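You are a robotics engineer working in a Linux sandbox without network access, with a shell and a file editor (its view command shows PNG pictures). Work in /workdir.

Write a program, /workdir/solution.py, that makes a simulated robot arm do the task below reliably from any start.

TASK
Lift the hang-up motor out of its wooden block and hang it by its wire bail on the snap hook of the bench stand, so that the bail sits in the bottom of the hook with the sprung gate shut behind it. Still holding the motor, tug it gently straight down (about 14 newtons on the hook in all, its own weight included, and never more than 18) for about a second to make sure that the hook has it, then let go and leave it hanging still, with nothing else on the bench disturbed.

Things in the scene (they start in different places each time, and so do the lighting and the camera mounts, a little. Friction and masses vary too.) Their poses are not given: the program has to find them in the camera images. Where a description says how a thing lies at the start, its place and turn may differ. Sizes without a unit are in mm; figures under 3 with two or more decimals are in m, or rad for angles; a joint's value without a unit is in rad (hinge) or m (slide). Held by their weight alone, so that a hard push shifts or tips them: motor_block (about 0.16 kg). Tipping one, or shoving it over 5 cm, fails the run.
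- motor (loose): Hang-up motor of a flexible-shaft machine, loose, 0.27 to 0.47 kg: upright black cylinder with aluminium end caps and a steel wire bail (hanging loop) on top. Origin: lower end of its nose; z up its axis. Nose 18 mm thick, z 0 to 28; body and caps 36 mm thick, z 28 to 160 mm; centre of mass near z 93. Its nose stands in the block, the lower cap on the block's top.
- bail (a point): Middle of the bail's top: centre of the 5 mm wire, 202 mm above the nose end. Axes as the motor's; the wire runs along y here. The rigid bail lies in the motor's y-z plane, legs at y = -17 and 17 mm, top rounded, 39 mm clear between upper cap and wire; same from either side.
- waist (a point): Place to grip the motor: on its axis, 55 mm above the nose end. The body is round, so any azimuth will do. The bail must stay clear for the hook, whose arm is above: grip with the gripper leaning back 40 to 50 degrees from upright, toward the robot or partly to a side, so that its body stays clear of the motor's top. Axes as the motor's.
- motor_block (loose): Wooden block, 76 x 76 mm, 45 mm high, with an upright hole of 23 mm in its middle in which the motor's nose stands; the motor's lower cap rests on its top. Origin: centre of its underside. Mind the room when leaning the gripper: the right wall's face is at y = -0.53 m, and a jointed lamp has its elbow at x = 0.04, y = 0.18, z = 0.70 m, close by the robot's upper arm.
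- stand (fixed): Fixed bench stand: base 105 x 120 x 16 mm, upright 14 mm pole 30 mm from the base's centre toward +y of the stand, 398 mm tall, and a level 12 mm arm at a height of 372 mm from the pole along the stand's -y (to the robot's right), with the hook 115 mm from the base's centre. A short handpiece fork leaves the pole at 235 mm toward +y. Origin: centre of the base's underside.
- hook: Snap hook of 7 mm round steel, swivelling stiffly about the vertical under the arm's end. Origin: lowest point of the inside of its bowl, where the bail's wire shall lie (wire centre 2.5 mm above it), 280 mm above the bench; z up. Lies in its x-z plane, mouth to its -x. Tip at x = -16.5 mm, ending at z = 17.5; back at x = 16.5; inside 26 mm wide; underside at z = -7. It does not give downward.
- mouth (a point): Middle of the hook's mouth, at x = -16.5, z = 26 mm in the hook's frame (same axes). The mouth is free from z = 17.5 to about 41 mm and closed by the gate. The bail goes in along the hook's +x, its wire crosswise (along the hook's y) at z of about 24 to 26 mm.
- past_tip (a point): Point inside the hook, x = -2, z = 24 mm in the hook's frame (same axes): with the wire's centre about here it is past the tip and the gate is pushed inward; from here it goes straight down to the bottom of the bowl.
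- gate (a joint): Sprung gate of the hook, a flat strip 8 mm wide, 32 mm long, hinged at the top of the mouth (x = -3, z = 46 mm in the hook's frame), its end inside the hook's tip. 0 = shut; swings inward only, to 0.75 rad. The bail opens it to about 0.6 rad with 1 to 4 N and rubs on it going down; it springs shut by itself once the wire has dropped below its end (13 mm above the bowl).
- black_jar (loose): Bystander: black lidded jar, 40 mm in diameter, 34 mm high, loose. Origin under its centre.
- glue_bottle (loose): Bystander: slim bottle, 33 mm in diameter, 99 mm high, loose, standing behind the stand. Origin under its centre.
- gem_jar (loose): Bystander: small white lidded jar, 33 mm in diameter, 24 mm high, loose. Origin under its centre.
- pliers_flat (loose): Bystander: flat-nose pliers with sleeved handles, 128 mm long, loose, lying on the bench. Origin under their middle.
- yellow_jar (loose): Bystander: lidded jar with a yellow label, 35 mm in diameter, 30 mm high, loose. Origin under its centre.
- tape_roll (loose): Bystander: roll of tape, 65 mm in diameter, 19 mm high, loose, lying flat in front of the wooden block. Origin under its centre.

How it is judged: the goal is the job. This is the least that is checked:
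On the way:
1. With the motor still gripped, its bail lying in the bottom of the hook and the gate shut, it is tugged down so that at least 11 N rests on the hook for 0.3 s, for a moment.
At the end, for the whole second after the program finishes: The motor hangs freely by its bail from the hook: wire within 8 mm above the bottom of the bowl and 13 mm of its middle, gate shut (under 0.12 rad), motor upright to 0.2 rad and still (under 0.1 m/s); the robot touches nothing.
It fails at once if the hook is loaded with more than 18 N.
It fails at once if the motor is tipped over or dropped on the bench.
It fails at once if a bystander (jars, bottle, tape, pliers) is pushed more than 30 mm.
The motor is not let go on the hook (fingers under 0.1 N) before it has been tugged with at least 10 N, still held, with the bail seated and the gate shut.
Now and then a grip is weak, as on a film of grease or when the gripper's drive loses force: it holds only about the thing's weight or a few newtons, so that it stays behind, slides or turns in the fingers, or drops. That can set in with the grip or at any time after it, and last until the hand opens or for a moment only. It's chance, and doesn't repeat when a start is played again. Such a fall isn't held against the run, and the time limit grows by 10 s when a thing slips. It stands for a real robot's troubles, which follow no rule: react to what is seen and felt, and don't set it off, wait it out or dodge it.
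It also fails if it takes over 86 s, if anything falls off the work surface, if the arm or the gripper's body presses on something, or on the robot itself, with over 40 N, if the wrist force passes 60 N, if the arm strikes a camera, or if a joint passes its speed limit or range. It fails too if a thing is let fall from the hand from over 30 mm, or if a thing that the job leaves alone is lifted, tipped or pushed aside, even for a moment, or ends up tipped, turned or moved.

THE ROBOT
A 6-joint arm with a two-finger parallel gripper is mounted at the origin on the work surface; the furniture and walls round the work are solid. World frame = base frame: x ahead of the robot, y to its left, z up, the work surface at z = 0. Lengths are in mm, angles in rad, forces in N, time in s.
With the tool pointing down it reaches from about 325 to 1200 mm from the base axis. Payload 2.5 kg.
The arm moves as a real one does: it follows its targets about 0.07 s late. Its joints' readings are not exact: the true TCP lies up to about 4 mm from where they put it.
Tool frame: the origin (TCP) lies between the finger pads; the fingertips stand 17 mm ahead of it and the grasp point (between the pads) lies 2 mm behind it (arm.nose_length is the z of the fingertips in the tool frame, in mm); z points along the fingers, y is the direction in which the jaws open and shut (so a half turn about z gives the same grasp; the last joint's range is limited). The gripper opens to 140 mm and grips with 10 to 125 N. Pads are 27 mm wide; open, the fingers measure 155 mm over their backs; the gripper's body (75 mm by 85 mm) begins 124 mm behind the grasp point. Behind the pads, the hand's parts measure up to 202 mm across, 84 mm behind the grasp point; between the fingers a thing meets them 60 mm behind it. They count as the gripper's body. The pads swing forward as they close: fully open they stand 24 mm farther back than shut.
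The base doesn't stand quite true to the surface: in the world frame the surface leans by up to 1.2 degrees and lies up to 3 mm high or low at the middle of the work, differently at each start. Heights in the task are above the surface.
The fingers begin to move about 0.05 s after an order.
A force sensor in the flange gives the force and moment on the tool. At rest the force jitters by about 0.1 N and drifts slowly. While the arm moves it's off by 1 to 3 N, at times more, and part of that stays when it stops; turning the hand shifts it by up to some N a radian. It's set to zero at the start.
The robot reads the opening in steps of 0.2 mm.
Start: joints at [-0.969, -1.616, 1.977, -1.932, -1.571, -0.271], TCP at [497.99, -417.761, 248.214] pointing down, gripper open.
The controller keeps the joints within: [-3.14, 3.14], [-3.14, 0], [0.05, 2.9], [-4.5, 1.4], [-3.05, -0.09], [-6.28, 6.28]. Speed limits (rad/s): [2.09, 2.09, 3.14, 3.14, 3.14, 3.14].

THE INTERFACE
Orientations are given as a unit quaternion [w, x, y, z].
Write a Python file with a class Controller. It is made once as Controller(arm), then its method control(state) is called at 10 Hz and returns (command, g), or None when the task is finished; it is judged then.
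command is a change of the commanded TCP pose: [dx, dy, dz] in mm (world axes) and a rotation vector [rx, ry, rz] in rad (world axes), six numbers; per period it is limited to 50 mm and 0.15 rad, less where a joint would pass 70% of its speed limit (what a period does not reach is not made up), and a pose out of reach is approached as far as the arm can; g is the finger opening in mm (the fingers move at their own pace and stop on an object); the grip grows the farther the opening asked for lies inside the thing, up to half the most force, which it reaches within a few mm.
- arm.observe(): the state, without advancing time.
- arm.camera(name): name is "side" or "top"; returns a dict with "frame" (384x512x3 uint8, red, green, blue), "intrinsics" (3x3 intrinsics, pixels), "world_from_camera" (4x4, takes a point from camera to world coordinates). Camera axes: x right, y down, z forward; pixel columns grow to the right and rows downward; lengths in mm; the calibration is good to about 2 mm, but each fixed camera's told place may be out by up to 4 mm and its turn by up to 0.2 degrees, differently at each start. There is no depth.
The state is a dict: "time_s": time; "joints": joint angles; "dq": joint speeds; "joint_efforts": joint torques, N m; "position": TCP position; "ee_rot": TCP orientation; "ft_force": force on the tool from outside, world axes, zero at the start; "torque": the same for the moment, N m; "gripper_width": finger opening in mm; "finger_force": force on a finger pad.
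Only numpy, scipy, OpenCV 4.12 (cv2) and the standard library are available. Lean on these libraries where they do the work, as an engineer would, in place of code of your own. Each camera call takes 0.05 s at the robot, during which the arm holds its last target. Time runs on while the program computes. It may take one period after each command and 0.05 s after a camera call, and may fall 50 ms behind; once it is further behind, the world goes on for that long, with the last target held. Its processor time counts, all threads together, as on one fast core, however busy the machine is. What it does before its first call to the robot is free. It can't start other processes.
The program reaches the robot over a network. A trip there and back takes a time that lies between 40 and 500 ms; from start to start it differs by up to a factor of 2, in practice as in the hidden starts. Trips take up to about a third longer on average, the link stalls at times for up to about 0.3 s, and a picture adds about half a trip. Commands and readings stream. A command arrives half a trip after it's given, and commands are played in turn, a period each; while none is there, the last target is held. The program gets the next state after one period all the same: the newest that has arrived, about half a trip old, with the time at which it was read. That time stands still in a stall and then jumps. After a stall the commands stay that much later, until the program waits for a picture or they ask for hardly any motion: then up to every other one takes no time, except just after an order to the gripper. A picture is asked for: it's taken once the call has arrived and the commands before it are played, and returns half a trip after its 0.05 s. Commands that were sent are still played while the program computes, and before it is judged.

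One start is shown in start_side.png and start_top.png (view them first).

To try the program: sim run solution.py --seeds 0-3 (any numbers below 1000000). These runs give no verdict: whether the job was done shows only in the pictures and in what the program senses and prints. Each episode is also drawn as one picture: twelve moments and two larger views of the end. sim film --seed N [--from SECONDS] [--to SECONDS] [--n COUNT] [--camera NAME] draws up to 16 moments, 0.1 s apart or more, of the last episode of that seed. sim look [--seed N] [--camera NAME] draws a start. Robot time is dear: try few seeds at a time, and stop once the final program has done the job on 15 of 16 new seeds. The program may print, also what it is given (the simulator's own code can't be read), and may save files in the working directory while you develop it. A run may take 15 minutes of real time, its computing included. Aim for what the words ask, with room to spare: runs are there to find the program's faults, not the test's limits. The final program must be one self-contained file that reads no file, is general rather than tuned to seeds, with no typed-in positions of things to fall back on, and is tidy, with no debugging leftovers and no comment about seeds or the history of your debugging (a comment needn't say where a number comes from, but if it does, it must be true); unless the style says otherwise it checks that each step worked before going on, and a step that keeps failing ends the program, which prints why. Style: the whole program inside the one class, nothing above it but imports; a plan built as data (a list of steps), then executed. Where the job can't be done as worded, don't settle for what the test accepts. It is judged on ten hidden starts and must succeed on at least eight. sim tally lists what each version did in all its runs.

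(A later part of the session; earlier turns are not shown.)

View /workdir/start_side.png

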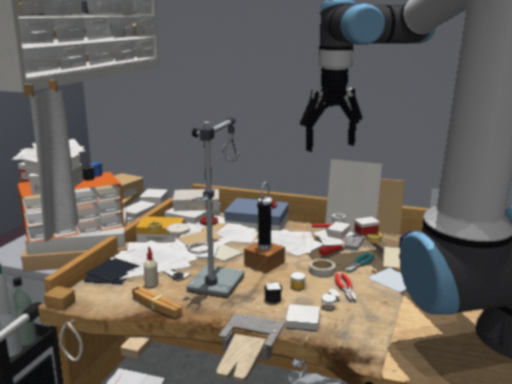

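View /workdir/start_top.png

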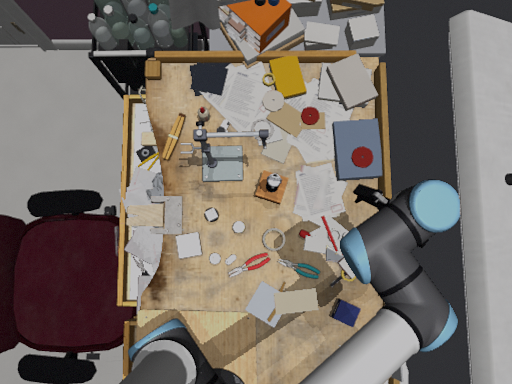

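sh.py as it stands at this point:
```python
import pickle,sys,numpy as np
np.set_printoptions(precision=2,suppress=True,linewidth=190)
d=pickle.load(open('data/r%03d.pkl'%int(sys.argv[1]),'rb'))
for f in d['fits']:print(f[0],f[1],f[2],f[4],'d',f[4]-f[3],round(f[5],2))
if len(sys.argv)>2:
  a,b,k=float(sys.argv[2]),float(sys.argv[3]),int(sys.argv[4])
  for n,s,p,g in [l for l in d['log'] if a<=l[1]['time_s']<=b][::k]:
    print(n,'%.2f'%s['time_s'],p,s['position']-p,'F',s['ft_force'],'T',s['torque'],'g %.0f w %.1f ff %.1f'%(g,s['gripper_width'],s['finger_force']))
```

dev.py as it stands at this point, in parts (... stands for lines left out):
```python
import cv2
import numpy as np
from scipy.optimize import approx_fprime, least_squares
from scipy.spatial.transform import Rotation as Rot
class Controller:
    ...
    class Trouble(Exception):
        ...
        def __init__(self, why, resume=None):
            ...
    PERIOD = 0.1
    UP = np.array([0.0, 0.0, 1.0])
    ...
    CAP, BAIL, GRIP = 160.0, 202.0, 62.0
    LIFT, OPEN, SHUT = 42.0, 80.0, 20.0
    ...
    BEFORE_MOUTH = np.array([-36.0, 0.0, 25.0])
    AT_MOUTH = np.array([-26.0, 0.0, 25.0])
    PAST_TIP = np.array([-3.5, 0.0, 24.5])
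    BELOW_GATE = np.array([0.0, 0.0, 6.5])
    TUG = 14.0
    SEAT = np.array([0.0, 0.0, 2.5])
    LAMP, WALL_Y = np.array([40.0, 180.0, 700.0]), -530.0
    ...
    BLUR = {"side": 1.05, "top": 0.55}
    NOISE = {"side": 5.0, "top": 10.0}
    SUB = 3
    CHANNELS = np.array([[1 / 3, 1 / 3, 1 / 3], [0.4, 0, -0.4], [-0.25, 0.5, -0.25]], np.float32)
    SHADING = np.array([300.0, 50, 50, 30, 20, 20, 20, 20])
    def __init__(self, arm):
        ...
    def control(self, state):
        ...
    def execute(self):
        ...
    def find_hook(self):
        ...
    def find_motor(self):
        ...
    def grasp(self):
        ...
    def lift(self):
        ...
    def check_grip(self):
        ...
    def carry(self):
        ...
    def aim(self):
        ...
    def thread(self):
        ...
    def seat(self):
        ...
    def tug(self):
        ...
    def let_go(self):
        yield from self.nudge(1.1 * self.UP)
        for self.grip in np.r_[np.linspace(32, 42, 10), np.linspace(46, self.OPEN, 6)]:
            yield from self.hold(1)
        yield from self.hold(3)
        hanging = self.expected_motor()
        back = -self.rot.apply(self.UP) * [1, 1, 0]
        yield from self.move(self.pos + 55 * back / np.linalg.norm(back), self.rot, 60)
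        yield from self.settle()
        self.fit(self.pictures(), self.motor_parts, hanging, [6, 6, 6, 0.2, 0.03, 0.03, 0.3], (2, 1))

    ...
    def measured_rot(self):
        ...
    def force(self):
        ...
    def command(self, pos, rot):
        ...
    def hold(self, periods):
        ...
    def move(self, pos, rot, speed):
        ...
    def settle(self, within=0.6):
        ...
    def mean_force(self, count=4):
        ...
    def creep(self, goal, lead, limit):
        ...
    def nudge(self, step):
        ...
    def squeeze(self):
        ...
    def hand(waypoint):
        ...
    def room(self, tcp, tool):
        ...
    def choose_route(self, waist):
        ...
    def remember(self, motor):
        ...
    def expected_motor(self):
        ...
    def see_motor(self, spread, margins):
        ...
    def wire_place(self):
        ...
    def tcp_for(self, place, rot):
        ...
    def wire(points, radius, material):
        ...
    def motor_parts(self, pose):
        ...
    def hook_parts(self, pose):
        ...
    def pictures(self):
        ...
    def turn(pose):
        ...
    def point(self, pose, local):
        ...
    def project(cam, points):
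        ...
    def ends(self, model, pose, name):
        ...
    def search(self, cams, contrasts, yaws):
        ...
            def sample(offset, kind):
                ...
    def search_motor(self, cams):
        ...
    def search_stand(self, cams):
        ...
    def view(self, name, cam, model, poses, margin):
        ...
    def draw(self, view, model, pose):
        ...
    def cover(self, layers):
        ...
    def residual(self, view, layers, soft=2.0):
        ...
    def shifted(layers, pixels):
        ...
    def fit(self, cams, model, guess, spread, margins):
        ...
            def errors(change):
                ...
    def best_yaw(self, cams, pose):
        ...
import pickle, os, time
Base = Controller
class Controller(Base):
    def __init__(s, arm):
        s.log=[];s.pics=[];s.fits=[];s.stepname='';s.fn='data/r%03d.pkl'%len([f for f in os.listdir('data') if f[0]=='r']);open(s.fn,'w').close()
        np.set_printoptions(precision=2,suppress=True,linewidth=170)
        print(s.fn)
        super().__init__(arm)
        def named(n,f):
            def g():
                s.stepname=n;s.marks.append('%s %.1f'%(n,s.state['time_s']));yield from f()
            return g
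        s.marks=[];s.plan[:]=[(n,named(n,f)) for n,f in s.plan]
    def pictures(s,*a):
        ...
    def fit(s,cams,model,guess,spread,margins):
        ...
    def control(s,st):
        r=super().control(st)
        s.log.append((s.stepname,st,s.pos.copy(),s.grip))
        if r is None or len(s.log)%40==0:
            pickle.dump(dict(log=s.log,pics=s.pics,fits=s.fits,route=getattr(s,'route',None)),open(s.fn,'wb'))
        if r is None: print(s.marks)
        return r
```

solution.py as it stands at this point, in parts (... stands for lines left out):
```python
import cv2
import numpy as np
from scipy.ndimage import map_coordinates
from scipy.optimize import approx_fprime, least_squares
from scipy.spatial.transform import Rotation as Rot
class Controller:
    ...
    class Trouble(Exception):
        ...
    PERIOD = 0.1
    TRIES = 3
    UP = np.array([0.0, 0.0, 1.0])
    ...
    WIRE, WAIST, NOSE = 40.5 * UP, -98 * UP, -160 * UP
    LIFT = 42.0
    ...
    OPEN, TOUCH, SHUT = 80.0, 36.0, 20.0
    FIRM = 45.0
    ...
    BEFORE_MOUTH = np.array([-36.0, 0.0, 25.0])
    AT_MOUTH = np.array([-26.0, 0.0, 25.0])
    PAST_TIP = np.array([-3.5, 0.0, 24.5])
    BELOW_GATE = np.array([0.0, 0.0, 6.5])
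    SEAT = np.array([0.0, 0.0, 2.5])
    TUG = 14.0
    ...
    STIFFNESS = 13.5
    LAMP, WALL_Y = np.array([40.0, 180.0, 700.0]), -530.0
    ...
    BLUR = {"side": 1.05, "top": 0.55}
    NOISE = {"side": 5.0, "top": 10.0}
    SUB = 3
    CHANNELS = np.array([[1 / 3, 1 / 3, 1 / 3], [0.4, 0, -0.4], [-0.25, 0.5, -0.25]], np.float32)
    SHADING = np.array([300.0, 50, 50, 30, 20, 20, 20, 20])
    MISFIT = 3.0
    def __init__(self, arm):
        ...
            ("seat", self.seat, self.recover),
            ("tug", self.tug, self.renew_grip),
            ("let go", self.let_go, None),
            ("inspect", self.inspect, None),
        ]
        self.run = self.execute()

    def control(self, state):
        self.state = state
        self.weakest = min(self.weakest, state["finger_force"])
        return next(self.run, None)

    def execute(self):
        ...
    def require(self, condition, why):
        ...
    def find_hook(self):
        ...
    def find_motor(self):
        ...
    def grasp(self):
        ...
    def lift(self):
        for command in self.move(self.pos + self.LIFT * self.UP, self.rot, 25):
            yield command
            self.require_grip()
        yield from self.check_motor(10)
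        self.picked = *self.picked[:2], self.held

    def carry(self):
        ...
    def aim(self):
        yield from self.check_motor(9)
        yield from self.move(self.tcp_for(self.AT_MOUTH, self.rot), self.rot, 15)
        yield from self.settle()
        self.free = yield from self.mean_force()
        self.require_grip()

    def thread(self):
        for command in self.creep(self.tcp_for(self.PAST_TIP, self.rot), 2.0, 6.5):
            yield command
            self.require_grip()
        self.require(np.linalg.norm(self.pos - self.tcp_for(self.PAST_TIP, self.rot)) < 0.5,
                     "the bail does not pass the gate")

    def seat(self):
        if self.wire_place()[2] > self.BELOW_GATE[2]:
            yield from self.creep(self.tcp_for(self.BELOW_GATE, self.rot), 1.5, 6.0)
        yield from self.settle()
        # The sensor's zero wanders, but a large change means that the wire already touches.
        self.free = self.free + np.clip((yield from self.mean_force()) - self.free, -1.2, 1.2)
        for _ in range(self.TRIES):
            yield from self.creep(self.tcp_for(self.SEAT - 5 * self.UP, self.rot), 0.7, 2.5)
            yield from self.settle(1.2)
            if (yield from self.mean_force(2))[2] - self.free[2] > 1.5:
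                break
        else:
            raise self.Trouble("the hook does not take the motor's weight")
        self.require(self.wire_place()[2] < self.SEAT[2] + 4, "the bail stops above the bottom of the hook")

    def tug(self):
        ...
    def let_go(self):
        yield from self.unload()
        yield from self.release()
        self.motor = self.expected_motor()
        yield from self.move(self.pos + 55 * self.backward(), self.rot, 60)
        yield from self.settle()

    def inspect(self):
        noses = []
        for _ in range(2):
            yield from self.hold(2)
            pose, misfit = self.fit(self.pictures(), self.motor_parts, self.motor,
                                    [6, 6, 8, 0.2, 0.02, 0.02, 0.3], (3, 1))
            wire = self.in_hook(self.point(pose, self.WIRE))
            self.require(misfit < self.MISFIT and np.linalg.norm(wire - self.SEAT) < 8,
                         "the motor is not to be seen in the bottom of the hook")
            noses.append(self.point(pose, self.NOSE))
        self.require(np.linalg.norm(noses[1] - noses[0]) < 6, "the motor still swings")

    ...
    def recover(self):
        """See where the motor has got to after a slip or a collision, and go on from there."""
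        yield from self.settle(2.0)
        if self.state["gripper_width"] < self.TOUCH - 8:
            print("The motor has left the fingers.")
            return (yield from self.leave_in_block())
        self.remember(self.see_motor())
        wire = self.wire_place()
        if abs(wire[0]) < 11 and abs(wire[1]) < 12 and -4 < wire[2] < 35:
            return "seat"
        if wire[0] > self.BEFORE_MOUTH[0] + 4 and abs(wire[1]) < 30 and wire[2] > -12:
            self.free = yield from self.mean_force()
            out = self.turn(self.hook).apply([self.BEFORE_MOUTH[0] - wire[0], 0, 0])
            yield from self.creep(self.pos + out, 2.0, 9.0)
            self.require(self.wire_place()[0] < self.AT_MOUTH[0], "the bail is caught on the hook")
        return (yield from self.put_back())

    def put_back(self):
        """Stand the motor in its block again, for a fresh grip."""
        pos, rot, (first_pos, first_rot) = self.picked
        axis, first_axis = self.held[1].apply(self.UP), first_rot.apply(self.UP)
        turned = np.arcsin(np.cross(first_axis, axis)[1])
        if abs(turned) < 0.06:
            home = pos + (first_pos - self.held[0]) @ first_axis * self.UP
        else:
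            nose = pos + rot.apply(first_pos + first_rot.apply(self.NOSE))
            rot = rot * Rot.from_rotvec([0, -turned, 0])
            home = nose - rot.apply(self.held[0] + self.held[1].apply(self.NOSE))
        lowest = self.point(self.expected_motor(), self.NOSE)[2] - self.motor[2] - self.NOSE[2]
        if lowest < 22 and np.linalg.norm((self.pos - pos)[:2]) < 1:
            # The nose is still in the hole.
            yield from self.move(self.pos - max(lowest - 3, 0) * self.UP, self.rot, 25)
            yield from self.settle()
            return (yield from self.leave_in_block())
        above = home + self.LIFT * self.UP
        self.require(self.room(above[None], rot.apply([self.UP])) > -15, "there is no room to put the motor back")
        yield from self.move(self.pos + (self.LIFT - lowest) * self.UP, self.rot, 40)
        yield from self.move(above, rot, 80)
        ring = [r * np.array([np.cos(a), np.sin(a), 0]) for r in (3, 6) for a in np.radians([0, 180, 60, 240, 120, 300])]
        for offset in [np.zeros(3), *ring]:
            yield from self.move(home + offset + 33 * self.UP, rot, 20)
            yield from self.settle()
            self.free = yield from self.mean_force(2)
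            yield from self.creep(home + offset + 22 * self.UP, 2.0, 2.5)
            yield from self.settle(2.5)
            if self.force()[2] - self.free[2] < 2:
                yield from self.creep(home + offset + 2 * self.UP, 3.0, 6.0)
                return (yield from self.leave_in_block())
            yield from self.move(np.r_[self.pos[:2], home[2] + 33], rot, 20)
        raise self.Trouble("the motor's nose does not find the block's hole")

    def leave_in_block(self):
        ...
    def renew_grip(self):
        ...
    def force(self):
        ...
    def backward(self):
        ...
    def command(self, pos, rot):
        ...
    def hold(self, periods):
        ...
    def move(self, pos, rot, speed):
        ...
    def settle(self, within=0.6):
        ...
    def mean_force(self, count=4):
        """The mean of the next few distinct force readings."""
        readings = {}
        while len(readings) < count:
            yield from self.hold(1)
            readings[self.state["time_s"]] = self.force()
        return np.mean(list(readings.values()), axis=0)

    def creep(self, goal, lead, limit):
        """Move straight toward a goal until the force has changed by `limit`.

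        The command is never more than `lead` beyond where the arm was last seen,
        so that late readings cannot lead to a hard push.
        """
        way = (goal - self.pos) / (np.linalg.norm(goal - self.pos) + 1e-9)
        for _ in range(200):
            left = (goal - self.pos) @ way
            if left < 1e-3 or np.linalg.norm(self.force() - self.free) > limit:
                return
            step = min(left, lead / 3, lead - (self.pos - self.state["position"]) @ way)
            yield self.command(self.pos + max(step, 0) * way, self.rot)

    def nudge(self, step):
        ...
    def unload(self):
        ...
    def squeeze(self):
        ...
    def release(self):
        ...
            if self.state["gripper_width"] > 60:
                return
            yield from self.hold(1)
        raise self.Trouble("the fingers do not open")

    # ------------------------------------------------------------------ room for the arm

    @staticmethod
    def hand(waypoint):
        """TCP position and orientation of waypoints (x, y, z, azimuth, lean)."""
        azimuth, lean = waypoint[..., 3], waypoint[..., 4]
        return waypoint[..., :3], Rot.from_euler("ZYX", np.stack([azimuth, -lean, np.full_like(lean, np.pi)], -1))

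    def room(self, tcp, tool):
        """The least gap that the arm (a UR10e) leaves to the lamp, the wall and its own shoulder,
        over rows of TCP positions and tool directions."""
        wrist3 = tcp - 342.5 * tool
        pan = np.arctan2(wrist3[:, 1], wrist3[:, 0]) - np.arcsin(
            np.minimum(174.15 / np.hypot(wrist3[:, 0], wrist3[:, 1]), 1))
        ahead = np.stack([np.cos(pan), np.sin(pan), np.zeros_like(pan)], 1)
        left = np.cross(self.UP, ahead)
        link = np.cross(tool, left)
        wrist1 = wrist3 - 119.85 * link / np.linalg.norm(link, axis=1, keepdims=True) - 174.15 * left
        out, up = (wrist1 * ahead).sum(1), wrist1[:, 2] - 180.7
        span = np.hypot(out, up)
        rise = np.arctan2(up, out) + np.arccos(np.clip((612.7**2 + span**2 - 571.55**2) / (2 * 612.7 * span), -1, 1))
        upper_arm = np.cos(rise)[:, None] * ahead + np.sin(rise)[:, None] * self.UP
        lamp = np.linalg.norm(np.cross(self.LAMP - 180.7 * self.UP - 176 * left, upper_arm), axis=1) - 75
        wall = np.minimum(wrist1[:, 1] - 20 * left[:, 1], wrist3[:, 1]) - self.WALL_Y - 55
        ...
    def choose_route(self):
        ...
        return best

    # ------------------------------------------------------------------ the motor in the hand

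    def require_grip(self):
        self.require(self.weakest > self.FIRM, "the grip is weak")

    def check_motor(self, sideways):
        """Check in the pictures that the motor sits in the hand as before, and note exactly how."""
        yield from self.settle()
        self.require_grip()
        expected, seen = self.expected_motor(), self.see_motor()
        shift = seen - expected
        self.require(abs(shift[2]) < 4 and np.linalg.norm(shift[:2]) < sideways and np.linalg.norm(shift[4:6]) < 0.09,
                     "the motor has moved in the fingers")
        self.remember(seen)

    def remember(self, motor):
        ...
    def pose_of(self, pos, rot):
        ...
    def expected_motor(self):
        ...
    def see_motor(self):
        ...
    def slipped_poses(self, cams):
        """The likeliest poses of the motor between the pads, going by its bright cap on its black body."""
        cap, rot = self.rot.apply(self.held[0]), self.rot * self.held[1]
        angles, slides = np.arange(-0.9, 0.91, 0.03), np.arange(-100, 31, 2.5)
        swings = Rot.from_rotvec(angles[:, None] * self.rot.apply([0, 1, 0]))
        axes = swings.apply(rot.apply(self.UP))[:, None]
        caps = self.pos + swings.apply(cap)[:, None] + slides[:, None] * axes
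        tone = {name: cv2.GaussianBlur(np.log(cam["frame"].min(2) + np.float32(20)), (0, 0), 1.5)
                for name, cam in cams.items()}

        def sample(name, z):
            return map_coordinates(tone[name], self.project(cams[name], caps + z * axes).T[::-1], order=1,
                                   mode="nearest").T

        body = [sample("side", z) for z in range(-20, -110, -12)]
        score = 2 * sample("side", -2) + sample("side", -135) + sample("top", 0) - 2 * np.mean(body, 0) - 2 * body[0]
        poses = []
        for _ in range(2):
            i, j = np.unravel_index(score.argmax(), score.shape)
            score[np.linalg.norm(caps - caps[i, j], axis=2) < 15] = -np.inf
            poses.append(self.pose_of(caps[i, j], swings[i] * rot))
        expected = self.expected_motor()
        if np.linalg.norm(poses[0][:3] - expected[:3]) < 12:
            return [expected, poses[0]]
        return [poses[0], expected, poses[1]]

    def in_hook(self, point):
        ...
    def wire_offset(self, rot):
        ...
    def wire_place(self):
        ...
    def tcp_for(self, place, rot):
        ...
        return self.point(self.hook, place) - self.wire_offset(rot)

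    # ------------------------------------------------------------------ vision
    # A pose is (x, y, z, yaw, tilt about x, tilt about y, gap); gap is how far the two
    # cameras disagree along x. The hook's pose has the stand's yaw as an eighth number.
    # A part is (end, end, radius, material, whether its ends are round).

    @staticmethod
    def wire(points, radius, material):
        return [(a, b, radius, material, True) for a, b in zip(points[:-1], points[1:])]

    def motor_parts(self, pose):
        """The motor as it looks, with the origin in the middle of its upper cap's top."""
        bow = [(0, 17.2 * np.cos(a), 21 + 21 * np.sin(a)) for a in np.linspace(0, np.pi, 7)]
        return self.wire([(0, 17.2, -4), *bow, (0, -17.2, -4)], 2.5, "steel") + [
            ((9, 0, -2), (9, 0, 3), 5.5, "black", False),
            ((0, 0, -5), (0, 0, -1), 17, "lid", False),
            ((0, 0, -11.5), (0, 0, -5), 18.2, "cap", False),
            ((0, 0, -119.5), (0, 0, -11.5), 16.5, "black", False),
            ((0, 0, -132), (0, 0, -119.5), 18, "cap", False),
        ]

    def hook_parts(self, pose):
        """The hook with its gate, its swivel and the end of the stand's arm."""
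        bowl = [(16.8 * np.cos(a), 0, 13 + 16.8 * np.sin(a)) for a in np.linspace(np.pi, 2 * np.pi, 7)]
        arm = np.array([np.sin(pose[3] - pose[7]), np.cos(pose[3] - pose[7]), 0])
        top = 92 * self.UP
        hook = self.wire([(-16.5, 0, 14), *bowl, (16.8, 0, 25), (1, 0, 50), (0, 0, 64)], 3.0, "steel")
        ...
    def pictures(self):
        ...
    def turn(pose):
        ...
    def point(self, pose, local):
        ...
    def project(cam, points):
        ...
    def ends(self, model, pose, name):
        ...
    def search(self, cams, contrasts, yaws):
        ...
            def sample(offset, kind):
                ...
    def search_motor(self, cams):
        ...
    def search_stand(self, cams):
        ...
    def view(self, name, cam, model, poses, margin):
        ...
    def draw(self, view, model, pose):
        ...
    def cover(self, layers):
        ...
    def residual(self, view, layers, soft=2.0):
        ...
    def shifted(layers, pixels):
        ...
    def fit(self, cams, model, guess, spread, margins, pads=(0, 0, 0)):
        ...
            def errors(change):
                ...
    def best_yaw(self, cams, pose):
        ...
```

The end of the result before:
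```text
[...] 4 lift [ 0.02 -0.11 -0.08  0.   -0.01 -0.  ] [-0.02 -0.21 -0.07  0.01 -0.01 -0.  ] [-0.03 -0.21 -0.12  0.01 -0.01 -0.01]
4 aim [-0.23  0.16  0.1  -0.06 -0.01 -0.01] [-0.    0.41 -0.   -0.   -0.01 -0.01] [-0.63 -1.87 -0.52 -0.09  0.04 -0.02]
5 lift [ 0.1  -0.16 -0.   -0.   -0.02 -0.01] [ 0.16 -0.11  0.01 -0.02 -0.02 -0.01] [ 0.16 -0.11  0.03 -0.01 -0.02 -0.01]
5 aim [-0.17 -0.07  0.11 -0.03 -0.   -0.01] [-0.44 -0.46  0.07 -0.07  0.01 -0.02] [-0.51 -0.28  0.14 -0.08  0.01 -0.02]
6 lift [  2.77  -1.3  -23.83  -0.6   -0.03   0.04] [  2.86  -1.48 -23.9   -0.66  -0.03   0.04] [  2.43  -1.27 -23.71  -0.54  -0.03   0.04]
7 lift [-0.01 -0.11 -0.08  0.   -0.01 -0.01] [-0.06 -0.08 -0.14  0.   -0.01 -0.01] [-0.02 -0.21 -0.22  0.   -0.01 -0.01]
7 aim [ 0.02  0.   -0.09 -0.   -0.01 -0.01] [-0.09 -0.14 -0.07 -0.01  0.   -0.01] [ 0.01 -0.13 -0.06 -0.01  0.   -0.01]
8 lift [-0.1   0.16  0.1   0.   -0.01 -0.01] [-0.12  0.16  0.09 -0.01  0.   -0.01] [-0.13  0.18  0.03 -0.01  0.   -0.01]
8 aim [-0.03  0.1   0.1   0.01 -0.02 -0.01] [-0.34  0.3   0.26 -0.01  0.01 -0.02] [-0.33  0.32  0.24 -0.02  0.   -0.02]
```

```bash
cd /workdir; python3 - <<'E'
import pickle,numpy as np
for r in (0,1,2,3,4,5,7,8):
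    L=pickle.load(open('data/r%03d.pkl'%r,'rb'))['log'];F=np.array([l[1]['ft_force'] for l in L if l[0]=='thread']);F=F-F[:4].mean(0)
    print(r,np.hypot(*F[:,:2].T).max().round(1),F[:,2].min().round(1),F[:,2].max().round(1),F[-3:].mean(0).round(1))
s=open('solution.py').read()
def rep(a,b):
    global s
    assert s.count(a)==1,a
    s=s.replace(a,b)
rep('''    def creep(self, goal, lead, limit):
        """Move straight toward a goal until the force has changed by `limit`.''','''    def creep(self, goal, lead, upward=2.5, sideways=5.5):
        """Move straight toward a goal until the force on the motor passes an upward or a sideways limit.''')
rep('''            left = (goal - self.pos) @ way
            if left < 1e-3 or np.linalg.norm(self.force() - self.free) > limit:''','''            left, load = (goal - self.pos) @ way, self.force() - self.free
            if left < 1e-3 or load[2] > upward or np.linalg.norm(load) > np.hypot(upward, sideways):''')
rep("self.rot), 2.0, 6.5):","self.rot), 1.4, upward=3.5):")
rep("self.rot), 1.5, 6.0)","self.rot), 1.0, upward=3.0)")
rep("self.rot), 0.7, 2.5)","self.rot), 0.7)")
rep("self.pos + out, 2.0, 9.0)","self.pos + out, 1.4, upward=5.0, sideways=7.0)")
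rep("22 * self.UP, 2.0, 2.5)","22 * self.UP, 1.5)")
rep("2 * self.UP, 3.0, 6.0)","2 * self.UP, 2.5)")
rep('''        self.motor = self.expected_motor()
        yield''','''        yield''')
rep('''        noses = []
''','''        hanging = np.r_[self.point(self.hook, self.SEAT - self.WIRE), self.expected_motor()[3], self.hook[4:7]]
        noses = []
''')
rep("self.motor_parts, self.motor,\n                                    [6","self.motor_parts, hanging,\n                                    [6")
rep("- 2 * body[0]\n","- 2 * body[0]\n        score -= np.abs(angles)[:, None]\n")
a=s.index("        self.remember(self.see_motor())\n        wire");b=s.index("    def put_back")
s=s[:a]+'''        expected, seen = self.expected_motor(), self.see_motor()
        self.remember(seen)
        wire = self.wire_place()
        if abs(wire[0]) < 11 and abs(wire[1]) < 12 and -4 < wire[2] < 21:
            return "seat"
        if wire[0] > self.BEFORE_MOUTH[0] + 4 and abs(wire[1]) < 30 and wire[2] > -12:
            self.free = yield from self.mean_force()
            out = self.turn(self.hook).apply([self.BEFORE_MOUTH[0] - wire[0], 0, 0])
            yield from self.creep(self.pos + out, 2.0, upward=5.0, sideways=7.0)
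            self.require(self.wire_place()[0] < self.AT_MOUTH[0], "the bail is caught on the hook")
        # Once behind the gate there is no way back, so only a grip that seems sound may go on.
        slid, turned = self.slip()
        unexplained = self.weakest > self.FIRM and not self.alike(seen, expected)
        if (self.state["finger_force"] > self.FIRM and not unexplained
                and slid < 25 and abs(turned) < 0.08 and self.raised() > self.LIFT - 6):
            self.weakest = self.state["finger_force"]
            return "carry"
        return (yield from self.put_back())

'''+s[b:]
a=s.index("        axis, first_axis = self.held");b=s.index("        above = home")
s=s[:a]+'''        raised, (slid, turned) = self.raised(), self.slip()
        if raised < 24 and np.linalg.norm((self.pos - pos)[:2]) < 1:
            # The nose is still in the hole.
            yield from self.move(self.pos - max(raised - 2, 0) * self.UP, self.rot, 25)
            yield from self.settle(2.0)
            return (yield from self.leave_in_block())
        if abs(turned) < 0.08:
            home = pos + slid * self.UP
        else:
            nose = pos + rot.apply(first_pos + first_rot.apply(self.NOSE))
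            rot = rot * Rot.from_rotvec([0, -turned, 0])
            home = nose - rot.apply(self.held[0] + self.held[1].apply(self.NOSE))
'''+s[b:]
rep("(self.LIFT - lowest)","(self.LIFT - raised)")
rep('''    def check_motor(self, sideways):''','''    @staticmethod
    def alike(pose, other):
        shift = pose - other
        return abs(shift[2]) < 4 and np.linalg.norm(shift[:2]) < 10 and np.linalg.norm(shift[4:6]) < 0.09

    def slip(self):
        """How far the motor has slid down and turned between the pads since it was picked up."""
        first_pos, first_rot = self.picked[2]
        axis, first_axis = self.held[1].apply(self.UP), first_rot.apply(self.UP)
        return first_pos @ first_axis - self.held[0] @ axis, np.arcsin(np.cross(first_axis, axis)[1])

    def raised(self):
        """How much higher the motor's nose is than it stood in the block."""
        return (self.point(self.expected_motor(), self.NOSE) - self.point(self.motor, self.NOSE))[2]

    def check_motor(self):''')
rep('''        expected, seen = self.expected_motor(), self.see_motor()
        shift = seen - expected
        self.require(abs(shift[2]) < 4 and np.linalg.norm(shift[:2]) < sideways and np.linalg.norm(shift[4:6]) < 0.09,
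                     "the motor has moved in the fingers")''','''        seen = self.see_motor()
        self.require(self.alike(seen, self.expected_motor()), "the motor has moved in the fingers")''')
rep("check_motor(10)","check_motor()");rep("check_motor(9)","check_motor()")
open('solution.py','w').write(s)
w=open('wrap.txt').read()
w=w.replace("        s.log.append(","""        s.n=s.n+1 if s.stepname==s.last else 0;s.last=s.stepname
        if INJ and r is not None:
            step,n0,g,dur=INJ
            if s.left is None and s.stepname==step and s.n>=n0: s.left=dur;print('inject',st['time_s'])
            if s.left:
                if r[1]>38:s.left=0
                else: r=(r[0],max(g,r[1]));s.left-=1
        s.log.append(""").replace("s.log=[];","s.n=0;s.last='';s.left=None;s.log=[];")
w=w.replace("    def control(","""    def tug(s):
        yield from super().tug()
        print('tug',s.force()-s.free,s.wire_place())
    def control(""")
open('wrap.txt','w').write(w)
E
cat > go.sh <<'E'
(cat solution.py; echo "INJ=${2:-None}"; cat wrap.txt) > dev.py; sim run dev.py --seeds $1 | grep -v 'drawn,'
E
sh go.sh 10 "('lift',0,36.2,999)"; sh go.sh 11 "('carry',5,35.5,999)";  sh go.sh 12 "('seat',20,35.7,999)"
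```

```text
0 3.1 -0.5 1.7 [-0.3 -0.2  0.8]
1 2.8 -0.6 1.3 [-0.2  0.1  0.6]
2 3.2 -0.9 0.9 [0.7 0.6 0.4]
3 2.8 -1.8 0.6 [-0.2 -0.1  0.1]
4 2.4 -1.8 0.6 [ 0.6 -0.1  0.5]
5 1.9 -1.5 0.7 [ 0.7  0.3 -0.2]
7 2.5 -1.7 0.5 [ 0.3 -0.   0. ]
8 2.9 -1.0 1.3 [-0.1  0.3  0.8]
seed 10: ran (50.77 s, 4.65 s of it while the program computed)
  peaks (forces smoothed over 0.04 s; joint_speed as a share of its limit): {'wrist_N': 9.42, 'joint_speed': 0.34}
  printed:
    data/r009.pkl
    inject 9.2833
    9.6 s, lift: the grip is weak.
    tug [-1.35 -0.15 13.17] [ 0.15 -0.13  1.96]
    The motor has been tugged and hangs still on the hook.
    ['find hook 0.0', 'find motor 0.6', 'grasp 2.5', 'lift 9.3', 'Rlift 9.6', 'find motor 14.3', 'grasp 15.0', 'lift 19.1', 'carry 21.7', 'aim 24.0', 'thread 26.7', 'seat 33.5', 'tug 41.7', 'let go 43.3', 'inspect 47.0']
1 run
seed 11: ran (81.38 s, 7.04 s of it while the program computed)
  peaks (forces smoothed over 0.04 s; joint_speed as a share of its limit): {'wrist_N': 9.88, 'joint_speed': 0.33}
  printed:
    data/r010.pkl
    9.4 s, grasp: the grip is weak.
    inject 22.3917
    23.7 s, carry: the grip is weak.
    tug [-0.6  -1.25 13.53] [ 0.03 -0.39  2.12]
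    The motor has been tugged and hangs still on the hook.
    ['find hook 0.0', 'find motor 0.7', 'grasp 2.5', 'Rgrasp 9.4', 'find motor 12.6', 'grasp 13.5', 'lift 18.3', 'carry 21.2', 'Rcarry 23.7', 'find motor 37.9', 'grasp 38.8', 'lift 43.5', 'carry 46.4', 'aim 50.0', 'thread 53.0', 'seat 60.6', 'tug 70.4', 'let go 73.2', 'inspect 77.2']
1 run
seed 12: ran (43.53 s, 3.62 s of it while the program computed)
  peaks (forces smoothed over 0.04 s; joint_speed as a share of its limit): {'wrist_N': 9.89, 'joint_speed': 0.28}
  printed:
    data/r011.pkl
    inject 25.0417
    tug [-0.98 -0.28 12.82] [ 0.24 -0.42  3.02]
    The motor has been tugged and hangs still on the hook.
    ['find hook 0.0', 'find motor 0.6', 'grasp 2.2', 'lift 8.2', 'carry 10.8', 'aim 13.7', 'thread 16.3', 'seat 23.1', 'tug 29.8', 'let go 36.1', 'inspect 39.9']
1 run
```

```bash
cd /workdir; python3 sh.py 10 7 11 2| cut -c1-150;python3 sh.py 10 22 38 3| grep -v parts|cut -c1-150; python3 sh.py 11 24.5 37 3| cut -c1-150
```

```text
find hook 0 hook_parts [ 630.36 -113.95  278.94    0.53    0.01    0.    -12.63    0.12] d [  0.36  -1.95  -1.06   0.35   0.01   0.   -12.63  -0.06] 0
find motor 1 motor_parts [ 570.94 -211.36  176.19   -0.23   -0.01   -0.01  -13.03] d [ 4.94 -7.36  0.25 -0.23 -0.01 -0.01 -0.4 ] 1.53
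find motor 1 motor_parts [ 570.52 -211.5   176.07   -0.74   -0.01   -0.01  -13.25] d [-0.42 -0.14 -0.12  0.05  0.   -0.   -0.22] 0.9
find motor 2 motor_parts [ 572.07 -212.51  176.68   -0.18   -0.02   -0.01  -13.32] d [ 6.07 -8.51  0.74 -0.18 -0.02 -0.01 -0.69] 1.58
find motor 2 motor_parts [ 572.41 -213.25  176.14   -0.75   -0.02   -0.01  -13.48] d [ 0.34 -0.74 -0.54  0.03  0.    0.   -0.16] 0.96
lift 3 motor_parts [ 575.02 -215.75  218.21   -0.73    0.     -0.    -12.91] d [ 2.61 -2.51  0.07  0.02  0.02  0.01 -0.28] 1.04
Rcarry 4 motor_parts [ 600.37 -134.76  217.61    0.5    -0.01   -0.    -13.12] d [ 1.15 -2.37 -0.6  -0.05 -0.01 -0.01 -0.49] 0.85
find motor 5 motor_parts [ 573.73 -215.46  176.32   -0.21   -0.02   -0.02  -12.82] d [ 3.73 -7.46  0.39 -0.21 -0.02 -0.02 -0.19] 1.77
find motor 5 motor_parts [ 574.02 -215.93  176.18   -0.76   -0.01   -0.02  -13.07] d [ 0.29 -0.47 -0.15  0.03  0.    0.   -0.26] 1.05
lift 6 motor_parts [ 577.4  -218.24  218.01   -0.8     0.      0.    -13.4 ] d [ 3.38 -2.32 -0.17 -0.04  0.01  0.02 -0.77] 1.0
aim 7 motor_parts [ 600.41 -134.89  263.22    0.51   -0.01   -0.    -13.27] d [ 1.09 -2.33 -0.08  0.03 -0.01 -0.   -0.65] 1.03
inspect 8 motor_parts [ 632.76 -117.49  240.33    0.4    -0.      0.    -13.37] d [ 2.42 -3.85 -0.61 -0.11 -0.01  0.   -0.75] 1.38
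inspect 9 motor_parts [ 632.68 -117.3   240.4     0.35   -0.      0.    -13.43] d [ 2.33 -3.65 -0.54 -0.16 -0.01  0.   -0.8 ] 1.36
grasp 7.07 [ 571.25 -212.31   78.07] [-27.45 -23.19   8.32] F [-0.04 -0.66 -0.07] T [-0.85  1.02 -0.01] g 80 w 80.0 ff 0.0
grasp 7.26 [ 571.25 -212.31   78.07] [-13.21 -11.11   3.93] F [ 0.38 -0.52  0.22] T [-0.93  1.12 -0.01] g 80 w 80.0 ff 0.0
grasp 7.47 [ 571.25 -212.31   78.07] [-2.49 -1.99  0.65] F [-0.24 -1.4  -0.16] T [-0.97  1.15 -0.03] g 80 w 80.0 ff 0.0
grasp 7.67 [ 571.25 -212.31   78.07] [-0.05  0.07 -0.1 ] F [-0.36 -1.34 -0.19] T [-0.99  1.19 -0.02] g 58 w 80.0 ff 0.0
grasp 7.86 [ 571.25 -212.31   78.07] [-0.01  0.01 -0.01] F [ 0.06 -1.5  -0.4 ] T [-0.98  1.19 -0.02] g 53 w 80.0 ff 0.0
grasp 8.06 [ 571.25 -212.31   78.07] [-0.01  0.01 -0.01] F [-0.07 -1.58 -0.42] T [-0.99  1.2  -0.03] g 49 w 66.0 ff 0.0
grasp 8.28 [ 571.25 -212.31   78.07] [-0.01  0.   -0.  ] F [-0.03 -1.55 -0.32] T [-0.99  1.19 -0.02] g 44 w 53.3 ff 0.0
grasp 8.47 [ 571.25 -212.31   78.07] [-0.01  0.   -0.01] F [-0.2  -1.66 -0.41] T [-0.99  1.2  -0.02] g 39 w 48.6 ff 0.0
grasp 8.62 [ 571.25 -212.31   78.07] [-0.01 -0.   -0.01] F [ 0.14 -1.82 -0.35] T [-0.99  1.2  -0.02] g 34 w 44.0 ff 0.0
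grasp 8.87 [ 571.25 -212.31   78.07] [-0.03  0.05 -0.03] F [-0.16 -1.52 -0.03] T [-0.99  1.19 -0.02] g 20 w 39.1 ff 0.0
grasp 9.07 [ 571.25 -212.31   78.07] [0.01 0.01 0.02] F [-0.99 -1.36  0.86] T [-0.78  1.17  0.12] g 20 w 35.0 ff 18.9
grasp 9.27 [ 571.25 -212.31   78.07] [ 0.05 -0.08  0.09] F [-0.38 -2.46 -1.57] T [-1.32  1.41 -0.1 ] g 20 w 34.7 ff 26.7
Rgrasp 9.47 [ 571.25 -212.31   78.07] [ 0.02 -0.03  0.01] F [ 0.31 -2.08 -0.66] T [-1.14  1.07 -0.14] g 33 w 35.0 ff 17.6
Rgrasp 9.68 [ 571.25 -212.31   78.07] [ 0.02 -0.03  0.02] F [ 0.45 -2.02 -0.53] T [-1.15  1.07 -0.15] g 35 w 35.0 ff 17.6
Rgrasp 9.86 [ 571.25 -212.31   78.07] [ 0.04 -0.07  0.07] F [-1.73 -1.28  1.83] T [-0.75  1.16  0.15] g 38 w 34.4 ff 34.4
Rgrasp 10.07 [ 571.25 -212.31   78.07] [-0.01 -0.02 -0.01] F [-0.02 -1.86 -1.07] T [-1.21  1.16 -0.14] g 40 w 35.4 ff 10.8
Rgrasp 10.22 [ 571.25 -212.31   78.07] [-0.04  0.04 -0.04] F [-0.06 -1.69  0.43] T [-0.99  1.19 -0.02] g 42 w 37.5 ff 0.0
Rgrasp 10.47 [ 571.25 -212.31   78.07] [-0.01  0.   -0.  ] F [-0.01 -1.46  0.1 ] T [-0.99  1.19 -0.02] g 53 w 39.8 ff 0.0
Rgrasp 10.67 [ 571.25 -212.31   78.07] [-0.01 -0.   -0.  ] F [-0.03 -1.3   0.18] T [-0.99  1.2  -0.02] g 66 w 42.1 ff 0.0
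Rgrasp 10.87 [ 571.25 -212.31   78.07] [-0.01 -0.   -0.  ] F [-0.21 -1.42  0.26] T [-0.98  1.19 -0.02] g 80 w 52.6 ff 0.0
carry 22.10 [ 575.27 -209.46  120.16] [-1.84 -5.27 -0.31] F [-0.38 -0.8  -4.63] T [-1.35  1.96 -0.02] g 20 w 33.3 ff 61.3
carry 22.39 [ 579.73 -194.56  120.16] [ -5.57 -17.28  -0.41] F [-0.88 -1.16 -4.12] T [-1.42  1.96  0.  ] g 20 w 33.3 ff 61.3
carry 22.69 [ 585.83 -174.2   120.16] [ -8.91 -28.48  -0.44] F [ 0.03 -1.98 -4.5 ] T [-1.71  1.69 -0.03] g 20 w 33.3 ff 61.3
carry 22.99 [ 591.93 -153.84  120.16] [ -9.45 -30.9   -0.35] F [ 0.85 -0.97 -2.86] T [-2.12  1.14 -0.03] g 20 w 35.5 ff 7.8
carry 23.30 [ 596.39 -138.94  120.16] [ -7.38 -24.31  -0.27] F [ 2.24 -0.65 -4.15] T [-2.38  0.37 -0.04] g 20 w 35.5 ff 7.8
carry 23.55 [ 598.02 -133.49  120.16] [ -4.33 -14.24  -0.23] F [ 3.61  0.16 -4.22] T [-2.37 -0.25 -0.07] g 20 w 35.5 ff 7.8
Rcarry 23.90 [ 598.02 -133.49  120.16] [-0.44 -1.3  -0.21] F [ 3.2   0.11 -3.76] T [-2.27 -0.68 -0.04] g 20 w 35.5 ff 7.8
Rcarry 25.43 [ 598.02 -133.49  120.58] [-0.12  0.05 -0.62] F [ 3.13  0.32 -3.75] T [-2.27 -0.71 -0.02] g 20 w 35.5 ff 7.8
Rcarry 25.70 [ 597.29 -135.94  120.72] [ 0.6   2.51 -0.61] F [ 2.88  0.56 -3.54] T [-2.28 -0.72 -0.03] g 20 w 35.5 ff 7.8
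Rcarry 26.02 [ 593.67 -148.03  120.73] [ 4.01 13.63 -0.2 ] F [ 3.58  0.56 -3.89] T [-2.23 -0.75 -0.08] g 20 w 35.5 ff 7.8
Rcarry 26.31 [ 587.95 -167.13  120.74] [ 7.18 24.15 -0.24] F [ 3.06  0.15 -3.37] T [-2.31 -0.42 -0.07] g 20 w 35.5 ff 7.8
Rcarry 26.63 [ 581.66 -188.12  120.76] [ 7.79 26.17 -0.29] F [ 1.99 -0.63 -3.31] T [-2.38  0.32 -0.05] g 20 w 35.5 ff 7.8
Rcarry 26.93 [ 576.49 -205.39  120.77] [ 6.81 23.02 -0.33] F [ 1.29 -0.4  -4.34] T [-2.15  1.09 -0.02] g 20 w 35.5 ff 7.8
Rcarry 27.23 [ 573.82 -214.29  120.78] [ 4.01 14.17 -0.37] F [ 0.21 -1.32 -3.9 ] T [-1.75  1.65  0.  ] g 20 w 35.5 ff 7.8
Rcarry 27.53 [ 573.63 -214.91  117.67] [0.43 2.7  2.73] F [-0.66 -0.09 -4.2 ] T [-1.42  1.96  0.  ] g 20 w 35.5 ff 7.8
Rcarry 27.83 [ 573.63 -214.91  111.78] [-0.21  0.17  7.62] F [-0.76 -1.3  -3.67] T [-1.32  1.92 -0.03] g 20 w 35.5 ff 7.8
Rcarry 28.09 [ 573.63 -214.91  111.78] [-0.22  0.2   1.32] F [-0.36 -0.73 -3.08] T [-1.35  1.96 -0.03] g 20 w 35.5 ff 7.8
Rcarry 28.41 [ 573.63 -214.91  111.78] [-0.21  0.18 -0.31] F [-0.87 -0.96 -3.06] T [-1.34  1.95 -0.02] g 20 w 35.5 ff 7.8
Rcarry 28.73 [ 573.63 -214.91  110.28] [-0.21  0.18  1.2 ] F [-0.66 -0.67 -2.9 ] T [-1.34  1.96 -0.02] g 20 w 35.5 ff 7.8
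Rcarry 29.02 [ 573.63 -214.91  109.2 ] [-0.21  0.18  1.5 ] F [-0.97 -1.19 -2.97] T [-1.34  1.96 -0.02] g 20 w 35.5 ff 7.8
Rcarry 29.30 [ 573.63 -214.91  108.04] [-0.21  0.19  1.5 ] F [-0.97 -0.88 -3.4 ] T [-1.34  1.95 -0.02] g 20 w 35.5 ff 7.8
Rcarry 29.59 [ 573.63 -214.91  106.76] [-0.21  0.19  1.5 ] F [-0.88 -1.33 -3.02] T [-1.33  1.96 -0.02] g 20 w 35.5 ff 7.8
Rcarry 29.91 [ 573.63 -214.91  105.54] [-0.21  0.18  1.5 ] F [-0.76 -0.88 -3.18] T [-1.34  1.96 -0.02] g 20 w 35.5 ff 7.8
Rcarry 30.23 [ 573.63 -214.91  104.21] [-0.21  0.19  1.5 ] F [-1.19 -1.09 -3.13] T [-1.34  1.95 -0.02] g 20 w 35.5 ff 7.8
Rcarry 30.52 [ 573.63 -214.91  103.01] [-0.21  0.19  1.5 ] F [-0.45 -0.82 -3.1 ] T [-1.33  1.96 -0.02] g 20 w 35.5 ff 7.8
Rcarry 30.81 [ 573.63 -214.91  101.87] [-0.21  0.18  1.5 ] F [-0.59 -0.71 -3.27] T [-1.35  1.96 -0.02] g 20 w 35.5 ff 7.8
Rcarry 31.12 [ 573.63 -214.91  100.78] [-0.21  0.18  1.33] F [-0.6  -0.94 -3.1 ] T [-1.34  1.96 -0.02] g 20 w 35.5 ff 7.8
Rcarry 31.43 [ 573.63 -214.91  100.78] [-0.21  0.18  0.02] F [-0.69 -1.05 -3.73] T [-1.34  1.96 -0.02] g 20 w 35.5 ff 7.8
Rcarry 31.73 [ 573.63 -214.91   98.28] [-0.21  0.19  2.21] F [-0.31 -0.79 -3.37] T [-1.34  1.96 -0.02] g 20 w 35.5 ff 7.8
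Rcarry 32.03 [ 573.63 -214.91   96.91] [-0.21  0.18  2.15] F [-0.66 -0.5  -3.52] T [-1.33  1.95 -0.02] g 20 w 35.5 ff 7.8
Rcarry 32.31 [ 573.63 -214.91   95.06] [-0.21  0.19  2.5 ] F [-0.36 -1.36 -3.63] T [-1.34  1.96 -0.02] g 20 w 35.5 ff 7.8
Rcarry 32.62 [ 573.63 -214.91   92.83] [-0.21  0.19  2.5 ] F [-0.62 -0.94 -3.39] T [-1.34  1.96 -0.03] g 20 w 35.5 ff 7.8
Rcarry 32.93 [ 573.63 -214.91   91.05] [-0.21  0.18  2.42] F [-0.15 -0.61 -3.21] T [-1.34  1.97 -0.02] g 20 w 35.5 ff 7.8
Rcarry 33.23 [ 573.63 -214.91   89.2 ] [-0.21  0.18  2.5 ] F [-0.7  -0.99 -3.57] T [-1.33  1.95 -0.01] g 20 w 35.5 ff 7.8
Rcarry 33.52 [ 573.63 -214.91   87.06] [-0.21  0.2   2.5 ] F [-0.11 -1.14 -3.91] T [-1.34  1.96 -0.02] g 20 w 35.5 ff 7.8
Rcarry 33.83 [ 573.63 -214.91   85.36] [-0.21  0.18  2.31] F [-0.51 -1.08 -3.49] T [-1.33  1.96 -0.02] g 20 w 35.5 ff 7.8
Rcarry 34.12 [ 573.63 -214.91   83.51] [-0.21  0.19  2.5 ] F [-0.44 -1.75 -3.22] T [-1.33  1.96 -0.02] g 20 w 35.5 ff 7.8
Rcarry 34.42 [ 573.63 -214.91   81.41] [-0.22  0.19  2.5 ] F [-1.07 -0.88 -3.7 ] T [-1.34  1.96 -0.02] g 20 w 35.5 ff 7.8
Rcarry 34.73 [ 573.63 -214.91   80.78] [-0.21  0.18  1.21] F [-0.59 -0.67 -4.03] T [-1.34  1.96 -0.02] g 32 w 35.5 ff 7.8
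Rcarry 34.99 [ 573.63 -214.91   80.78] [-0.22  0.19 -0.18] F [-0.86 -0.67 -3.69] T [-1.35  1.97 -0.02] g 35 w 35.5 ff 7.8
Rcarry 35.33 [ 573.63 -214.91   80.78] [-0.21  0.18 -0.27] F [-0.48 -0.58 -3.18] T [-1.33  1.96 -0.02] g 39 w 35.5 ff 7.8
Rcarry 35.58 [ 573.63 -214.91   80.78] [-0.03  0.05 -0.05] F [-0.74 -0.06 -0.13] T [-0.82  1.38  0.09] g 42 w 37.5 ff 0.3
Rcarry 35.92 [ 573.63 -214.91   80.78] [-0.01 -0.   -0.  ] F [-0.59 -0.37  0.1 ] T [-0.87  1.28 -0.02] g 60 w 40.9 ff 0.0
Rcarry 36.23 [ 573.63 -214.91   80.78] [-0.01  0.   -0.01] F [-0.6  -0.25 -0.02] T [-0.87  1.28 -0.02] g 80 w 52.8 ff 0.0
Rcarry 36.53 [ 565.86 -220.23   80.78] [ 7.76  5.32 -0.01] F [-0.41 -0.14  0.01] T [-0.87  1.28 -0.01] g 80 w 73.2 ff 0.0
Rcarry 36.83 [ 540.14 -237.83   80.78] [31.7  21.73 -0.01] F [ 0.95 -0.68 -0.77] T [-0.78  1.17 -0.01] g 80 w 80.0 ff 0.0
Rcarry 37.13 [ 529.27 -245.26   83.87] [20.81 14.25 -3.12] F [-0.83 -1.27 -0.57] T [-0.88  1.3  -0.01] g 80 w 80.0 ff 0.0
Rcarry 37.42 [ 519.99 -251.61   93.16] [ 12.87   8.72 -12.33] F [-1.21 -1.83 -1.68] T [-1.11  1.51 -0.07] g 80 w 80.0 ff 0.0
Rcarry 37.73 [ 519.99 -251.61   93.16] [ 1.04  0.44 -0.58] F [1.17 0.7  1.35] T [-0.45  0.79  0.03] g 80 w 80.0 ff 0.0
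find hook 0 hook_parts [ 691.72 -105.5   282.84    0.23   -0.01   -0.01   -2.24    0.13] d [ 1.72 -1.5   2.84  0.05 -0.01 -0.01 -2.24 -0.05] 0.88
find motor 1 motor_parts [ 641.82 -257.78  180.49   -0.36   -0.     -0.     -2.65] d [ 3.82 -5.78  0.64 -0.36 -0.   -0.   -0.41] 1.49
find motor 1 motor_parts [ 641.11 -257.72  180.63   -0.52   -0.01   -0.01   -2.52] d [-0.72  0.05  0.14  0.01 -0.01 -0.01  0.13] 0.96
lift 2 motor_parts [ 641.06 -257.39  221.85   -0.5     0.     -0.01   -2.54] d [-0.05  0.34 -0.78  0.02  0.01  0.   -0.29] 0.97
aim 3 motor_parts [ 657.49 -113.9   266.9     0.2     0.01   -0.01   -2.47] d [ 0.93 -0.64 -0.02 -0.06  0.   -0.   -0.23] 0.89
inspect 4 motor_parts [ 692.64 -108.12  244.36    0.14   -0.     -0.01   -2.13] d [ 0.38 -2.3  -0.49 -0.06  0.    0.    0.11] 1.33
inspect 5 motor_parts [ 692.64 -108.03  244.38    0.13   -0.01   -0.01   -2.12] d [ 0.38 -2.21 -0.47 -0.07  0.    0.    0.12] 1.33
seat 24.55 [ 690.07 -104.78  164.39] [-0.44  0.09  0.78] F [ 2.28  0.26 -3.45] T [-1.74  1.66  0.  ] g 20 w 33.4 ff 61.3
seat 24.82 [ 690.27 -104.74  163.41] [-0.46  0.09  0.89] F [ 2.47  0.11 -3.18] T [-1.79  1.69 -0.04] g 20 w 33.4 ff 61.3
seat 25.14 [ 690.47 -104.71  162.43] [-0.44  0.08  0.8 ] F [ 2.35 -0.01 -3.56] T [-1.83  1.67 -0.08] g 20 w 33.4 ff 61.3
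seat 25.43 [ 690.67 -104.67  161.45] [-0.48  0.08  0.82] F [ 1.85 -0.48 -4.47] T [-1.87  1.72 -0.03] g 20 w 35.7 ff 4.5
seat 25.74 [ 690.87 -104.64  160.47] [-0.48  0.09  0.75] F [ 1.7  -0.09 -4.16] T [-1.92  1.75 -0.05] g 20 w 35.7 ff 4.5
seat 26.05 [ 691.07 -104.6   159.5 ] [-0.5   0.09  0.69] F [ 1.46  0.06 -4.29] T [-2.02  1.82 -0.07] g 20 w 35.7 ff 4.4
seat 26.34 [ 691.27 -104.57  158.52] [-0.56  0.11  0.64] F [ 2.04 -0.83 -5.89] T [-2.29  2.05 -0.12] g 20 w 35.7 ff 4.4
seat 26.65 [ 691.47 -104.53  157.54] [-0.5   0.11  0.68] F [ 1.93 -0.41 -3.95] T [-1.97  1.83 -0.03] g 20 w 35.7 ff 4.4
seat 26.94 [ 691.67 -104.49  156.56] [-0.49  0.12  0.73] F [ 2.35  0.04 -3.58] T [-1.89  1.75 -0.04] g 20 w 35.7 ff 4.4
seat 27.25 [ 691.87 -104.46  155.58] [-0.48  0.11  0.72] F [ 2.4   0.17 -4.39] T [-1.92  1.76 -0.05] g 20 w 35.7 ff 4.4
seat 27.52 [ 692.07 -104.42  154.6 ] [-0.5   0.11  0.83] F [ 2.55  0.01 -4.3 ] T [-1.93  1.76 -0.05] g 20 w 35.7 ff 4.4
seat 27.85 [ 692.27 -104.39  153.62] [-0.49  0.11  0.71] F [ 2.36  0.35 -3.99] T [-1.91  1.74 -0.06] g 20 w 35.7 ff 4.4
seat 28.15 [ 692.47 -104.35  152.64] [-0.47  0.1   0.74] F [ 2.63  0.11 -3.82] T [-1.89  1.72 -0.09] g 20 w 35.7 ff 4.4
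seat 28.45 [ 692.67 -104.32  151.66] [-0.45  0.08  0.76] F [ 2.42 -0.45 -3.3 ] T [-1.89  1.71 -0.1 ] g 20 w 35.7 ff 4.4
seat 28.75 [ 692.67 -104.32  151.66] [-0.18  0.09 -0.1 ] F [ 2.46 -0.07 -1.84] T [-1.54  1.48 -0.03] g 20 w 35.7 ff 4.5
seat 29.06 [ 692.67 -104.32  151.42] [-0.14  0.09  0.04] F [ 2.43 -0.08 -1.56] T [-1.55  1.49 -0.03] g 20 w 35.7 ff 4.5
seat 29.33 [ 692.68 -104.32  150.78] [-0.15  0.1   0.7 ] F [ 2.22 -0.29 -1.73] T [-1.55  1.48 -0.03] g 20 w 35.7 ff 4.5
seat 29.65 [ 692.68 -104.32  150.77] [-0.11  0.07 -0.06] F [ 2.51  0.   -1.66] T [-1.48  1.41 -0.04] g 20 w 35.7 ff 4.5
tug 29.93 [ 692.68 -104.32  150.77] [-0.12  0.08 -0.17] F [ 2.45 -0.45 -1.83] T [-1.53  1.45 -0.05] g 20 w 35.7 ff 4.5
tug 30.25 [ 692.68 -104.33  149.86] [-0.12  0.09  0.73] F [ 2.4  -0.11 -1.71] T [-1.52  1.45 -0.04] g 20 w 35.7 ff 4.5
tug 30.54 [ 692.68 -104.33  149.86] [-0.1   0.06 -0.01] F [ 2.11 -0.42 -1.72] T [-1.48  1.39 -0.03] g 20 w 35.7 ff 4.5
tug 30.85 [ 692.68 -104.33  149.86] [-0.13  0.08 -0.18] F [ 2.2  -0.37 -2.38] T [-1.56  1.45 -0.05] g 20 w 35.7 ff 4.4
tug 31.14 [ 692.67 -104.34  149.24] [-0.12  0.09  0.44] F [ 2.15 -0.26 -1.95] T [-1.57  1.45 -0.05] g 20 w 35.7 ff 4.4
tug 31.42 [ 692.67 -104.34  148.94] [-0.1   0.07  0.38] F [ 2.3  -0.26 -1.46] T [-1.5   1.4  -0.04] g 20 w 35.7 ff 4.4
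tug 31.74 [ 692.67 -104.34  148.94] [-0.07  0.05 -0.09] F [ 2.05 -0.46 -1.26] T [-1.39  1.29 -0.04] g 20 w 35.7 ff 4.5
tug 32.05 [ 692.66 -104.34  148.65] [-0.05  0.06  0.19] F [ 1.87 -0.68 -1.02] T [-1.4   1.29 -0.04] g 20 w 35.7 ff 4.5
tug 32.35 [ 692.63 -104.35  148.09] [0.02 0.04 0.64] F [ 1.89 -0.43 -0.07] T [-1.15  1.07 -0.04] g 20 w 35.7 ff 4.5
tug 32.58 [ 692.63 -104.35  148.09] [ 0.26 -0.1   0.41] F [ 1.77 -0.04  3.93] T [-0.37  0.44  0.05] g 20 w 35.7 ff 4.7
tug 32.95 [ 692.63 -104.35  148.09] [ 0.27 -0.11  0.41] F [ 1.79 -0.31  3.91] T [-0.42  0.47  0.04] g 20 w 35.7 ff 4.7
tug 33.25 [ 692.57 -104.36  147.61] [ 0.33 -0.11  0.9 ] F [ 1.74 -0.39  4.19] T [-0.42  0.48  0.05] g 20 w 35.7 ff 4.7
tug 33.55 [ 692.57 -104.36  147.61] [ 0.47 -0.2   0.73] F [ 1.15 -0.34  7.36] T [ 0.2  -0.03  0.09] g 20 w 35.7 ff 4.9
tug 33.84 [ 692.57 -104.36  147.61] [ 0.48 -0.22  0.73] F [ 1.33 -0.22  7.28] T [ 0.18 -0.02  0.1 ] g 20 w 35.7 ff 4.9
tug 34.15 [ 692.5  -104.37  147.38] [ 0.56 -0.21  0.95] F [ 1.64 -0.14  7.36] T [ 0.18 -0.01  0.11] g 20 w 35.7 ff 4.9
tug 34.45 [ 692.5  -104.37  147.38] [ 0.57 -0.26  0.86] F [ 1.36 -0.57  8.75] T [ 0.4  -0.21  0.09] g 20 w 35.7 ff 5.0
tug 34.75 [ 692.5  -104.37  147.38] [ 0.58 -0.28  0.86] F [ 1.41 -0.5   8.91] T [ 0.4  -0.22  0.09] g 20 w 35.7 ff 5.0
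tug 35.05 [ 692.42 -104.39  147.26] [ 0.65 -0.25  0.98] F [ 1.68 -0.54  8.71] T [ 0.41 -0.21  0.08] g 20 w 35.7 ff 5.0
tug 35.35 [ 692.42 -104.39  147.26] [ 0.62 -0.28  0.93] F [ 1.31 -0.69  9.33] T [ 0.53 -0.32  0.08] g 20 w 35.7 ff 5.0
tug 35.64 [ 692.42 -104.39  147.26] [ 0.62 -0.3   0.93] F [ 1.64 -0.78  9.42] T [ 0.52 -0.33  0.08] g 20 w 35.7 ff 5.0
tug 35.92 [ 692.42 -104.39  147.26] [ 0.62 -0.3   0.93] F [ 1.49 -0.61  8.98] T [ 0.52 -0.32  0.08] g 20 w 35.7 ff 5.0
let go 36.25 [ 692.42 -104.39  147.54] [ 0.62 -0.3   0.64] F [ 1.46 -0.47  9.37] T [ 0.52 -0.32  0.08] g 20 w 35.7 ff 5.0
let go 36.33 [ 692.42 -104.39  148.1 ] [ 0.62 -0.3   0.08] F [ 1.39 -0.4   9.43] T [ 0.52 -0.32  0.08] g 20 w 35.7 ff 5.0
let go 36.85 [ 692.42 -104.39  148.1 ] [ 0.29 -0.17  0.35] F [ 2.51 -1.11  2.49] T [-0.7   0.61 -0.16] g 20 w 35.7 ff 4.6
```

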